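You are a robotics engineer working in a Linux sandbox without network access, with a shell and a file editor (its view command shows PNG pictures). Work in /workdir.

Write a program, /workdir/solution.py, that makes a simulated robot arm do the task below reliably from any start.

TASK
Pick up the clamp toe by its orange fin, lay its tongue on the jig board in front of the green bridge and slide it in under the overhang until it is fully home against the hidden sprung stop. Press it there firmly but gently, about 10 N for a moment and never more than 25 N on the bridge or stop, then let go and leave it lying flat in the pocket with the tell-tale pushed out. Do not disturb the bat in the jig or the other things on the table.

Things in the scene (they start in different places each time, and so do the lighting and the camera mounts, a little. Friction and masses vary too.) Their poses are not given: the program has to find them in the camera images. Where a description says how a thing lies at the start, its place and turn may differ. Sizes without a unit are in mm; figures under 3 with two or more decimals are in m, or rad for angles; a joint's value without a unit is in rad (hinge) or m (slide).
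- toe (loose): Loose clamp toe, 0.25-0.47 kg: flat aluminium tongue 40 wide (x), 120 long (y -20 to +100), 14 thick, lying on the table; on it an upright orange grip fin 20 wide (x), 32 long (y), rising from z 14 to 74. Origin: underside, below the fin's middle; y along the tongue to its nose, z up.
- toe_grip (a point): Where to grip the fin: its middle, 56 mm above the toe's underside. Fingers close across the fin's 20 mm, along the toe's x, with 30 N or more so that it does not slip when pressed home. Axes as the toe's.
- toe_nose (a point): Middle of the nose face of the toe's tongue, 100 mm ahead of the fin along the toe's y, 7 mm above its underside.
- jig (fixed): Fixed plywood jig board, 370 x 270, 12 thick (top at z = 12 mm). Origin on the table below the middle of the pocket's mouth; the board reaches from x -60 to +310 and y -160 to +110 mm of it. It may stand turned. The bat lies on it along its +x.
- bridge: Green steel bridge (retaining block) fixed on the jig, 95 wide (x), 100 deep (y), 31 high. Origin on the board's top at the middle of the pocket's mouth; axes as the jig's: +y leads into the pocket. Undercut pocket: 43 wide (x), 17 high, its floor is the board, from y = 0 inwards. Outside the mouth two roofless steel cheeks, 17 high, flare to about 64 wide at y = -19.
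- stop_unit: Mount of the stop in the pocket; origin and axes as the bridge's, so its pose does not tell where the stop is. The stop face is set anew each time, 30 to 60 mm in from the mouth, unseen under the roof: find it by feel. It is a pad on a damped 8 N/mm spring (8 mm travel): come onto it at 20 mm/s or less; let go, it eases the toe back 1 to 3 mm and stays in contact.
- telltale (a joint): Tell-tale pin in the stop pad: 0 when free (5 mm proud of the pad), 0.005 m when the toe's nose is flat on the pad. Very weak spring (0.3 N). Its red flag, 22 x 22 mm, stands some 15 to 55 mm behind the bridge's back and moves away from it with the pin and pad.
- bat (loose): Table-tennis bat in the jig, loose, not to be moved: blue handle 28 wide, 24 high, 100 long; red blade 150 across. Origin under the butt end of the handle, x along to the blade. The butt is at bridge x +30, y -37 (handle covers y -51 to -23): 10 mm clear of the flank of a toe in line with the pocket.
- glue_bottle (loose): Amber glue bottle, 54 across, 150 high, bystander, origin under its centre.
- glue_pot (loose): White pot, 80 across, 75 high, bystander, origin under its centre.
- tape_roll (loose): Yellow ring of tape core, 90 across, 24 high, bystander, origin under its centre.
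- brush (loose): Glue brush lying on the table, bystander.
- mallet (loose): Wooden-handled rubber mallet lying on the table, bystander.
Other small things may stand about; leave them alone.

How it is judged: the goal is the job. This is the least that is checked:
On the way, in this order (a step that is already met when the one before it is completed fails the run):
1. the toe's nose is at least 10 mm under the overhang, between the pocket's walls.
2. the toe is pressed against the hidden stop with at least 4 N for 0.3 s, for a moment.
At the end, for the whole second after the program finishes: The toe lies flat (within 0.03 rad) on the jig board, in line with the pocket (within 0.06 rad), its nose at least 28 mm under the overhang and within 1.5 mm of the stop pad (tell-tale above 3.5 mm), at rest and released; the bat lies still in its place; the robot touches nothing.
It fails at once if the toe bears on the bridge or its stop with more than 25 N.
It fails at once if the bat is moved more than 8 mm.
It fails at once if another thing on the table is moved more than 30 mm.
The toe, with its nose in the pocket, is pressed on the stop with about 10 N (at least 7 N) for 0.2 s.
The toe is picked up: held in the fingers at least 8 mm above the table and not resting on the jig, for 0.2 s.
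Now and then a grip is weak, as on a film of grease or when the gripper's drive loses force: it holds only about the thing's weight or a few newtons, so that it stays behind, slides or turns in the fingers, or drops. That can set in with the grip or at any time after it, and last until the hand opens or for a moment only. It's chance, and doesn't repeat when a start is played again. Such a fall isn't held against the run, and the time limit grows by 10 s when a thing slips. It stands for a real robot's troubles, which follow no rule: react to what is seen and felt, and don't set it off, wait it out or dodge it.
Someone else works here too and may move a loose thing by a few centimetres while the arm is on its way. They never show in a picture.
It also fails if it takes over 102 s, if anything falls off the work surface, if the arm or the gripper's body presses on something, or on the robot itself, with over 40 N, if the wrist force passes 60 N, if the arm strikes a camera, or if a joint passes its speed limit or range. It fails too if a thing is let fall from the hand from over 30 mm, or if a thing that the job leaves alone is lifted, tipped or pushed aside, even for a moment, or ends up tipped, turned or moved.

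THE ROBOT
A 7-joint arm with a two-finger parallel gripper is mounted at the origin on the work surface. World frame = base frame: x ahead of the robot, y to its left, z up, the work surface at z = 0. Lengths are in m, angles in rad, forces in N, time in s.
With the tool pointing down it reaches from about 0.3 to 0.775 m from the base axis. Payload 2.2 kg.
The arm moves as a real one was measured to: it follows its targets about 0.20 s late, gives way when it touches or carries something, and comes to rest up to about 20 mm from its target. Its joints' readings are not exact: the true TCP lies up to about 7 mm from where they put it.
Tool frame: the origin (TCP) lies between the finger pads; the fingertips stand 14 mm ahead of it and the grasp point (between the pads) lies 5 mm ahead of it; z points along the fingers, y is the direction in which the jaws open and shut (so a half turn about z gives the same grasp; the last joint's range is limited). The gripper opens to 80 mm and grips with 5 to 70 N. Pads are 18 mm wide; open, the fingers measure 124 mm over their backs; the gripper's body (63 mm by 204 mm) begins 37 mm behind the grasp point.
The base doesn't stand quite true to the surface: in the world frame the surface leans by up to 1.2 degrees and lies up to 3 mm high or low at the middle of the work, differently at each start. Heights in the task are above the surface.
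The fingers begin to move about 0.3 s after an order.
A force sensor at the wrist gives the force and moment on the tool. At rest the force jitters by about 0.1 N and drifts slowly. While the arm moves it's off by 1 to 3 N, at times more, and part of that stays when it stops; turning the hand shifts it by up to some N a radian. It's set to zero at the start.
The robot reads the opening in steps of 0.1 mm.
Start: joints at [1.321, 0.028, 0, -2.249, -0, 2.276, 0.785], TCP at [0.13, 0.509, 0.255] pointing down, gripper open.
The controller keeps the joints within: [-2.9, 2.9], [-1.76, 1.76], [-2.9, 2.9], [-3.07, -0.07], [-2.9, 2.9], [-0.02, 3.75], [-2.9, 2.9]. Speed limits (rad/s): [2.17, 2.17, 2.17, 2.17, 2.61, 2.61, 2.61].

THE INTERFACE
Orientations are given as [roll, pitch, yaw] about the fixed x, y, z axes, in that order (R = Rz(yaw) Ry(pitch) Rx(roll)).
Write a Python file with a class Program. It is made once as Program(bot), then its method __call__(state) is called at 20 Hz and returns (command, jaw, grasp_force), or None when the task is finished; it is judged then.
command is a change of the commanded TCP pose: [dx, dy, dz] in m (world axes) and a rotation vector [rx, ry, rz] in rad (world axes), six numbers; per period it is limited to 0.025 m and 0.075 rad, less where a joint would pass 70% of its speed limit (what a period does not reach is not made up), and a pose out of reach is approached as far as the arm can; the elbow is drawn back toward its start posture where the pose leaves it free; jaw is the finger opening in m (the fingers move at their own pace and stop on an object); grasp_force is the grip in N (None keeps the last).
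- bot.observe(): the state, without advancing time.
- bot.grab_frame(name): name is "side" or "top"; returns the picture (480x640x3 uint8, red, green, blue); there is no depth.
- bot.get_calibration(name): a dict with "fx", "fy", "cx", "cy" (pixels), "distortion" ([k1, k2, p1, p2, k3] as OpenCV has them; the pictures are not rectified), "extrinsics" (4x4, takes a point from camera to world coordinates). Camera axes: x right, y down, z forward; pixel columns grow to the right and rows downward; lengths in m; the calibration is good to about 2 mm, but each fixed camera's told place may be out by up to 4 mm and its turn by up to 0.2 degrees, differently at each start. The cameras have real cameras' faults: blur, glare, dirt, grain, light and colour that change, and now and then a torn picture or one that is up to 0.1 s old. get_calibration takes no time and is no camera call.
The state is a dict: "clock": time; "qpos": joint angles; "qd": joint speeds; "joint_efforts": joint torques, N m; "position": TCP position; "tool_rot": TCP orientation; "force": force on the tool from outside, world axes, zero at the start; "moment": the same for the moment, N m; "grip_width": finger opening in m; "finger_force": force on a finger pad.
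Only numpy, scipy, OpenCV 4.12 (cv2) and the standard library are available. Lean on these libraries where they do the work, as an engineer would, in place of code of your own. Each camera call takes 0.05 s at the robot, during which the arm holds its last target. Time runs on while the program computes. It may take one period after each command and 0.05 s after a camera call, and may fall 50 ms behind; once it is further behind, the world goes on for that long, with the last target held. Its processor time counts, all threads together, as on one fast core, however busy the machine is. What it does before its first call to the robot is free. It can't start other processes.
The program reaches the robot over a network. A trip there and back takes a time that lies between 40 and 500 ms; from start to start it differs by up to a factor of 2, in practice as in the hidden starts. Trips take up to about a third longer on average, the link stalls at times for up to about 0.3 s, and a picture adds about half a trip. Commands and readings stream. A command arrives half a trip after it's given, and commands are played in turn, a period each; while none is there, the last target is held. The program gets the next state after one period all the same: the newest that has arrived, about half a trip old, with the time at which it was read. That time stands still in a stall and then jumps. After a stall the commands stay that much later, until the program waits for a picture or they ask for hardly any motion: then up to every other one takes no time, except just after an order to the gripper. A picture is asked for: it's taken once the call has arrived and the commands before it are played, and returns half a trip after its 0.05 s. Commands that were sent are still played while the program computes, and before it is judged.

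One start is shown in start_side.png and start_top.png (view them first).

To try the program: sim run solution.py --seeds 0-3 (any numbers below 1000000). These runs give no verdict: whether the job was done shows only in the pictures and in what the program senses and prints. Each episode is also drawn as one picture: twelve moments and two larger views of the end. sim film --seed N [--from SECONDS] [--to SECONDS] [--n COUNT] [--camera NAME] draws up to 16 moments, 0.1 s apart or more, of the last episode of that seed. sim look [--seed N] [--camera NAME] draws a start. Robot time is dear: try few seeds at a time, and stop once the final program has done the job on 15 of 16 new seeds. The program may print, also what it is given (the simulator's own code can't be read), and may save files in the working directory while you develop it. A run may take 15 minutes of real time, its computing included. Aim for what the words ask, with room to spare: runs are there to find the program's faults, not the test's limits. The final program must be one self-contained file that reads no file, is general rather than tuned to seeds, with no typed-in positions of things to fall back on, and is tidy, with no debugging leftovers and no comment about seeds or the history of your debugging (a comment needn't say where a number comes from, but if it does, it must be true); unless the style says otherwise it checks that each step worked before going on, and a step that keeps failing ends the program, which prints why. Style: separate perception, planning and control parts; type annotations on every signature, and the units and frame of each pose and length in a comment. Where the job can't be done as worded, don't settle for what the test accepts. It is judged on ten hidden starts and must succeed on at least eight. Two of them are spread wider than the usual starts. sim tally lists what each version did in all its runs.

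View /workdir/start_side.png

View /workdir/start_top.png

```bash
cd /workdir; ls -la; sim --help; sim run --help; sim look --help; sim film --help; nproc; python3 -c "import cv2,scipy,sys;print(cv2.__version__,scipy.__version__,sys.version)"; pip list 2>/dev/null
```

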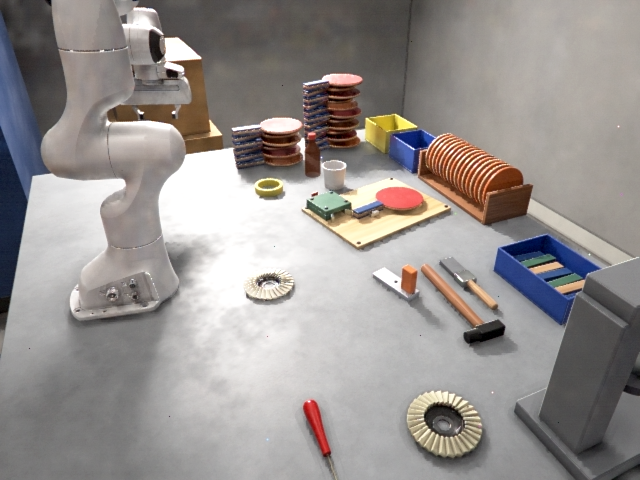

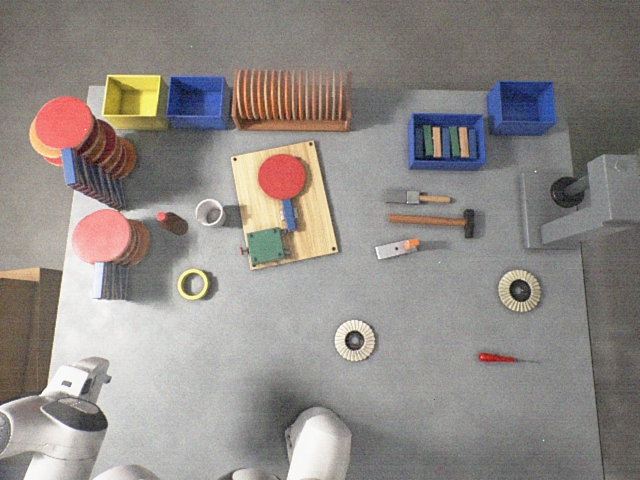

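```text
total 936
drwxr-xr-x  3 agent agent   4096 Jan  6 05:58 .
drwxr-xr-x 23 root  root    4096 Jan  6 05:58 ..
drwxr-xr-x  2 agent agent   4096 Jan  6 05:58 pics
-rw-r--r--  1 agent agent 405933 Jan  1  1970 start_side.png
-rw-r--r--  1 agent agent 533894 Jan  1  1970 start_top.png
usage: sim [-h] {run,look,film,tally} ...

positional arguments:
  {run,look,film,tally}

options:
  -h, --help            show this help message and exit
usage: sim run [-h] [--seeds SEEDS] [--film] program

positional arguments:
  program

options:
  -h, --help     show this help message and exit
  --seeds SEEDS
  --film
usage: sim look [-h] [--seed SEED] [--camera CAMERA]

options:
  -h, --help       show this help message and exit
  --seed SEED
  --camera CAMERA
usage: sim film [-h] [--seed SEED] [--from START] [--to STOP] [--n N]
                [--camera CAMERA]

options:
  -h, --help       show this help message and exit
  --seed SEED
  --from START
  --to STOP
  --n N
  --camera CAMERA
4
4.12.0 1.16.1 3.13.15 (main, Aug  5 2026, 12:25:43) [GCC 15.3.0]
```

```bash
cd /workdir; mkdir -p data; cat > grab.py <<'E'
import numpy as np, pickle, time, os
class Program:
    def __init__(s,bot):
        s.bot=bot
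        d={'cal':{n:bot.get_calibration(n) for n in('top','side')},'st':bot.observe()}
        d['top']=[];d['side']=[]
        for i in range(4):
            for n in('top','side'):
                d[n].append(bot.grab_frame(n)); print(bot.observe()['clock'])
        print(d['cal'],d['st'])
        pickle.dump(d,open('/workdir/data/g%d.pkl'%(time.time()*1000),'wb'))
    def __call__(s,st): return None
E
sim run grab.py --seeds 0-1; ls data pics; sim look --seed 2; sim tally
```

```text
seed 0: ran (8.17 s)
  peaks (forces smoothed over 0.04 s; joint_speed as a share of its limit): {'wrist_N': 0.05, 'joint_speed': 0.0}
  printed:
    0.5667
    1.4917
    2.2833
    3.0833
    3.9917
    4.825
    5.6833
    6.6167
    {'top': {'fx': 391.58, 'fy': 391.13, 'cx': 319.92, 'cy': 238.51, 'distortion': array([-0.05389,  0.05909, -0.00084,  0.00067, -0.01916]), 'extrinsics': array([[-0.00588305, -0.98466202,  0.17437345,  0.33589761],
           [-0.99994077,  0.0073894 ,  0.00799065, -0.02167628],
           [-0.0091566 , -0.17431611, -0.98464717,  1.18991119],
           [ 0.        ,  0.        ,  0.        ,  1.        ]])}, 'side': {'fx': 489.2, 'fy': 489.2, 'cx': 350.7, 'cy': 223.2, 'distortion': array([0.0271, 0.    , 0.    , 0.    , 0.    ]), 'extrinsics': array([[ 0.88393074, -0.22232082,  0.41138778,  0.00348457],
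           [-0.46760438, -0.4269142 ,  0.77400931, -1.01905147],
           [ 0.0035489 , -0.87653735, -0.48132077,  0.69202265],
           [ 0.        ,  0.        ,  0.        ,  1.        ]])}} {'clock': 0.0, 'qpos': array([ 1.32088260e+00,  2.89778223e-02,  1.33344525e-04, -2.25467058e+00,
           -1.67285427e-07,  2.27598201e+00,  7.85432932e-01]), 'qd': array([-1.68880912e-03, -7.34364626e-04, -1.22946012e-03,  7.37333661e-05,
            7.94735523e-04,  2.65583311e-03,  9.02887688e-05]), 'joint_efforts': array([ -0.12151602, -30.1318274 ,  -0.0483959 ,  21.75716411,
             0.4694087 ,   2.54751222,   0.03487573]), 'position': array([0.12915532, 0.5062781 , 0.25148593]), 'tool_rot': array([-3.14158919,  0.00766639,  1.3209801 ]), 'force': array([0., 0., 0.]), 'moment': array([-0.00206708, -0.00133706, -0.00310921]), 'finger_force': 0.0, 'grip_width': 0.080512}
seed 1: ran (8.01 s)
  peaks (forces smoothed over 0.04 s; joint_speed as a share of its limit): {'wrist_N': 0.04, 'joint_speed': 0.0}
  printed:
    0.5417
    1.45
    2.2833
    3.1167
    3.95
    4.8167
    5.6333
    6.45
    {'top': {'fx': 391.58, 'fy': 391.13, 'cx': 319.92, 'cy': 238.51, 'distortion': array([-0.05389,  0.05909, -0.00084,  0.00067, -0.01916]), 'extrinsics': array([[-0.01996429, -0.98583046,  0.16655251,  0.34052771],
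           [-0.99979935,  0.01995845, -0.00170896,  0.00271637],
           [-0.00163939, -0.16655321, -0.98603111,  1.21312753],
           [ 0.        ,  0.        ,  0.        ,  1.        ]])}, 'side': {'fx': 489.2, 'fy': 489.2, 'cx': 350.7, 'cy': 223.2, 'distortion': array([0.0271, 0.    , 0.    , 0.    , 0.    ]), 'extrinsics': array([[ 0.87516275, -0.27332362,  0.3992297 ,  0.01467566],
           [-0.48237567, -0.42901041,  0.76371708, -0.99596127],
           [-0.03746822, -0.86095544, -0.50729859,  0.72420536],
           [ 0.        ,  0.        ,  0.        ,  1.        ]])}} {'clock': 0.0, 'qpos': array([ 1.32090353e+00,  2.90409704e-02,  1.03864718e-04, -2.25465763e+00,
            6.00524041e-06,  2.27604657e+00,  7.85391334e-01]), 'qd': array([-1.43146499e-03, -8.81104726e-05,  1.48625820e-03,  6.16875023e-04,
            5.58135161e-04,  8.88575952e-04,  5.32531005e-04]), 'joint_efforts': array([ -0.50667742, -29.75022405,  -0.40989531,  21.9596919 ,
             0.50856158,   2.5884894 ,   0.03403082]), 'position': array([0.12916239, 0.50629001, 0.25146409]), 'tool_rot': array([-3.14158505,  0.00765203,  1.32100916]), 'force': array([0., 0., 0.]), 'moment': array([ 0.0030682 , -0.00701991,  0.00207691]), 'finger_force': 0.0, 'grip_width': 0.080512}
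2 run
data:
g1799215133603.pkl
g1799215133673.pkl

pics:
picture: /workdir/pics/look_1.png
version 1, grab.py: 2 runs, on seeds 0-1; peak wrist force 0 N, highest fall 0 mm, largest shift of a thing to be left alone 0 mm
The program as it stands hasn't run.
```

```bash
cd /workdir; cat > v.py <<'E'
import pickle,glob,cv2,numpy as np
for k,f in enumerate(sorted(glob.glob('data/g*.pkl'))):
    d=pickle.load(open(f,'rb'))
    cv2.imwrite(f'data/a{k}.png',np.vstack([np.hstack([d[n][i][...,::-1] for i in (0,1)]) for n in('top','side')]))
E
python3 v.py; python3 -c "
import cv2,numpy as np
a=cv2.imread('start_top.png')[130:290,210:450];b=cv2.imread('start_side.png')[160:320,270:510]
cv2.imwrite('data/z.png',cv2.resize(np.vstack([a,b]),None,fx=4,fy=4,interpolation=cv2.INTER_CUBIC))"; ls pics
```

View /workdir/data/a0.png

View /workdir/data/a1.png

View /workdir/data/z.png

View /workdir/pics/look_1.png

```text
look_1.png
```

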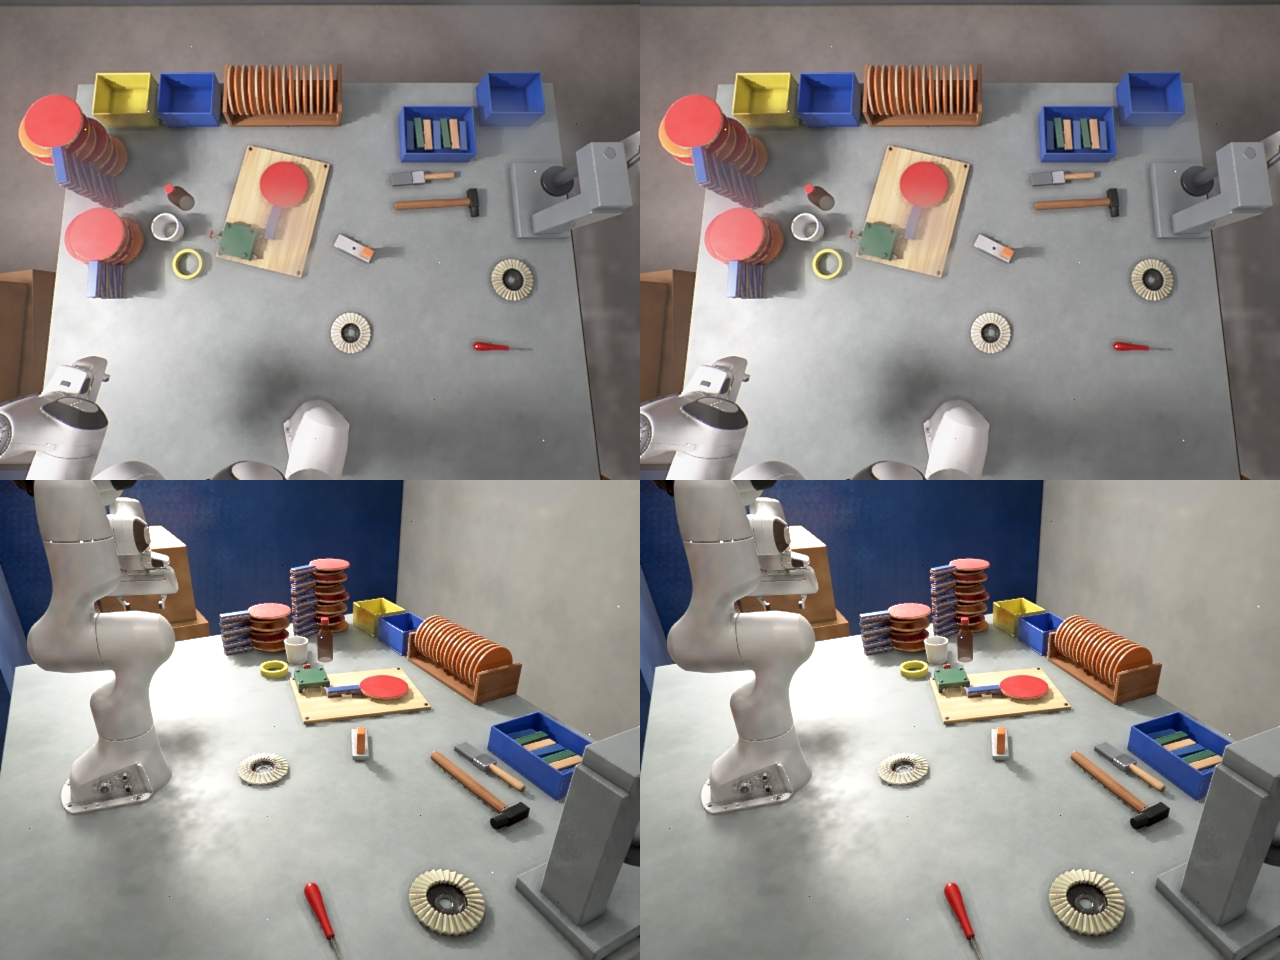

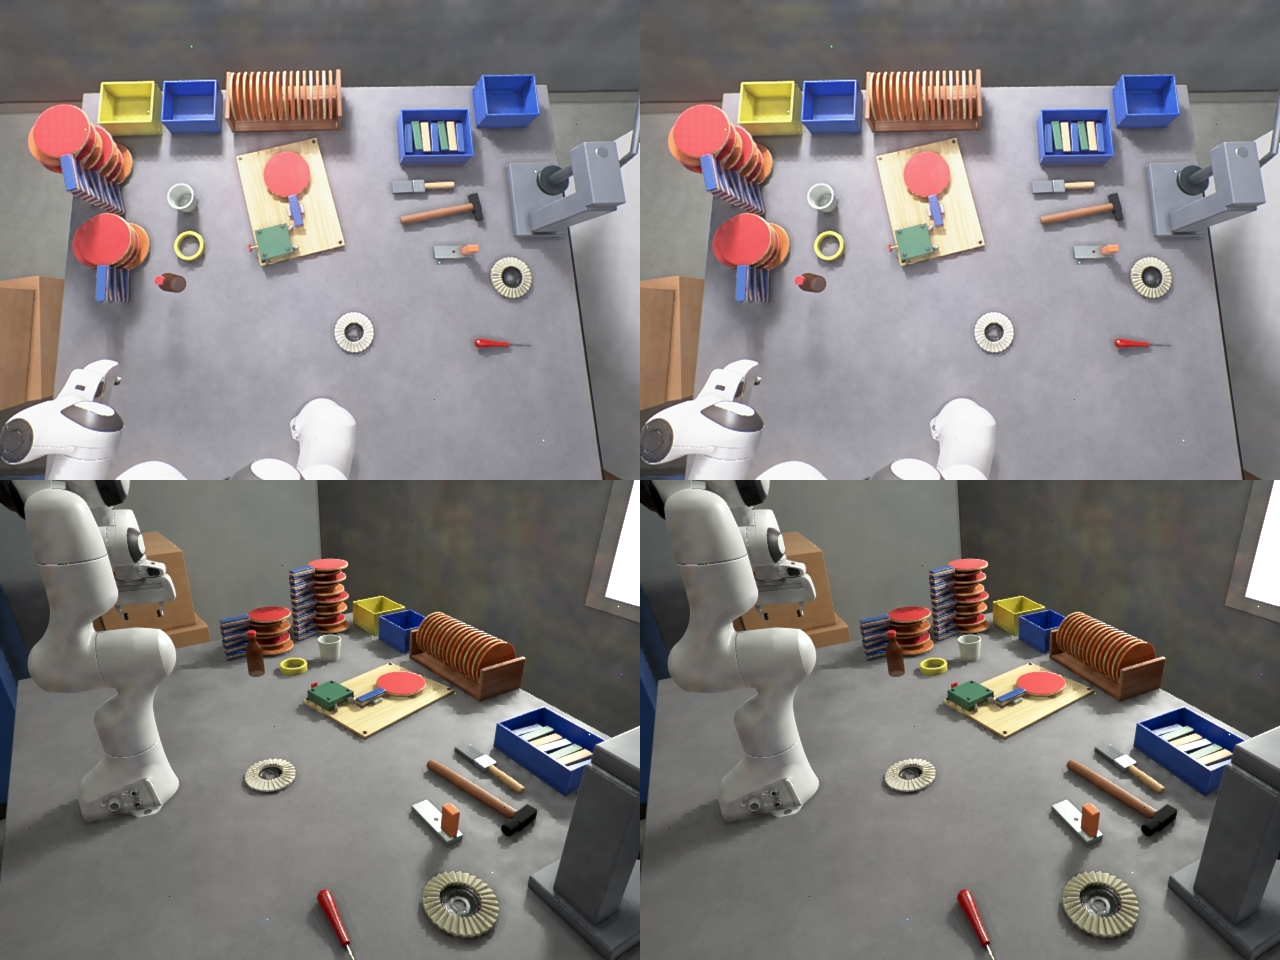

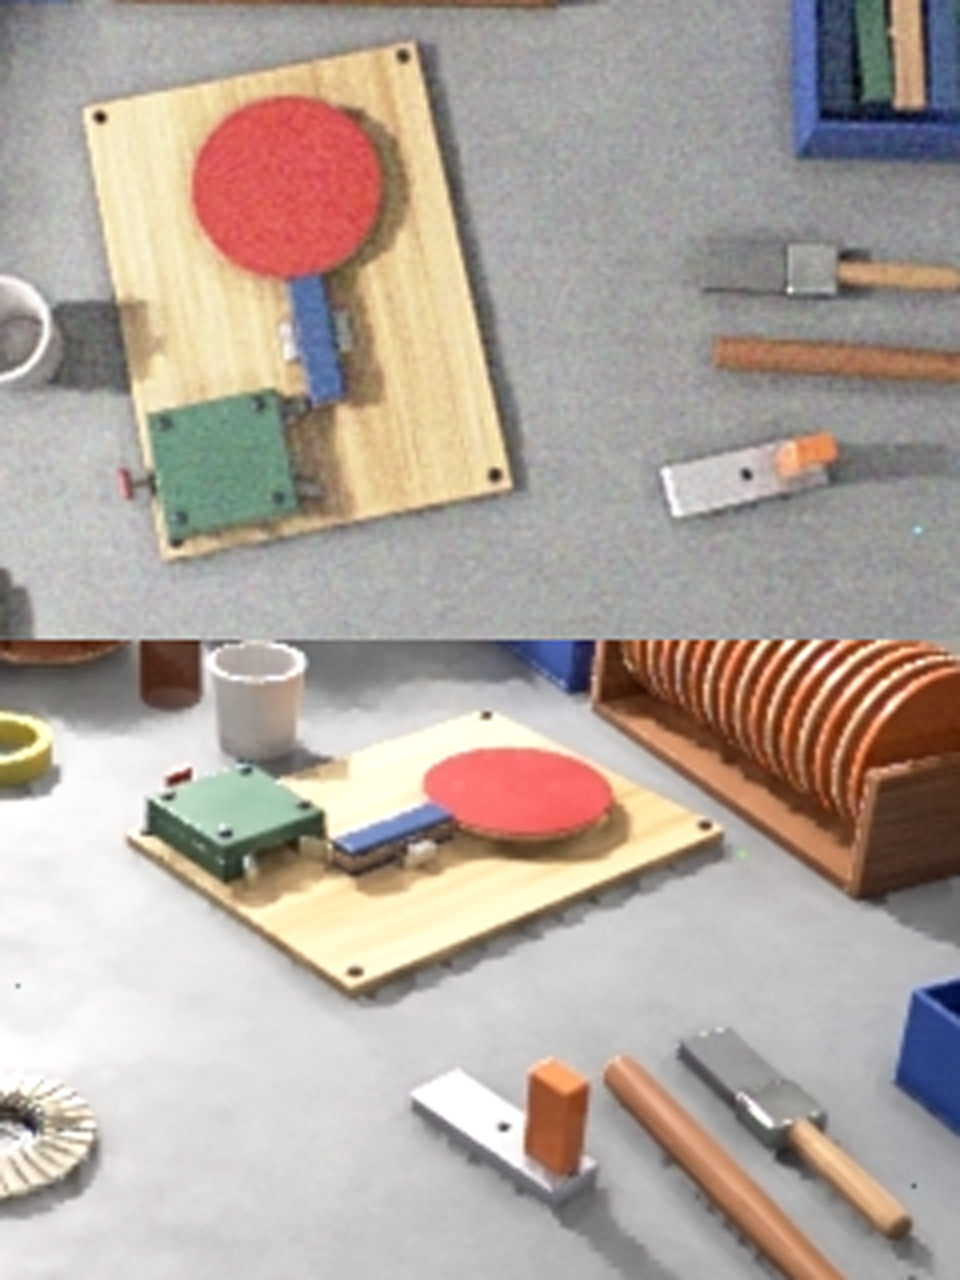

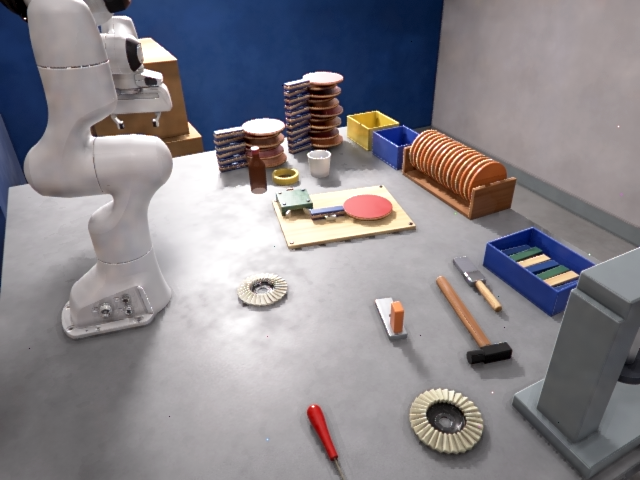

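```bash
cd /workdir; cat > grab.py <<'E'
import numpy as np, pickle, time, os
class Program:
    def __init__(s,bot):
        d={'cal':{n:bot.get_calibration(n) for n in('top','side')}}
        for n in('top','side'): d[n]=[bot.grab_frame(n)]
        pickle.dump(d,open('/workdir/data/g%d.pkl'%(time.time()*1000),'wb'))
    def __call__(s,st): return None
E
for s in 2 3 4 5 6 7 8 9 10 11; do sim run grab.py --seeds $s | head -1; done
cat > v.py <<'E'
import pickle,glob,cv2,numpy as np
D=[pickle.load(open(f,'rb')) for f in sorted(glob.glob('data/g*.pkl'))]
for n,sl in(('top',np.s_[110:350,130:530]),('side',np.s_[140:380,180:580])):
    I=[d[n][0][sl][...,::-1] for d in D]
    cv2.imwrite(f'data/all_{n}.png',np.vstack([np.hstack(I[i:i+3]) for i in range(0,12,3)]))
E
python3 v.py
```

View /workdir/data/all_top.png

View /workdir/data/all_side.png

```text
seed 2: ran (2.83 s)
seed 3: ran (2.84 s)
seed 4: ran (2.69 s)
seed 5: ran (2.49 s)
seed 6: ran (2.99 s)
seed 7: ran (2.88 s)
seed 8: ran (2.91 s)
seed 9: ran (2.38 s)
seed 10: ran (2.55 s)
seed 11: ran (2.87 s)
```

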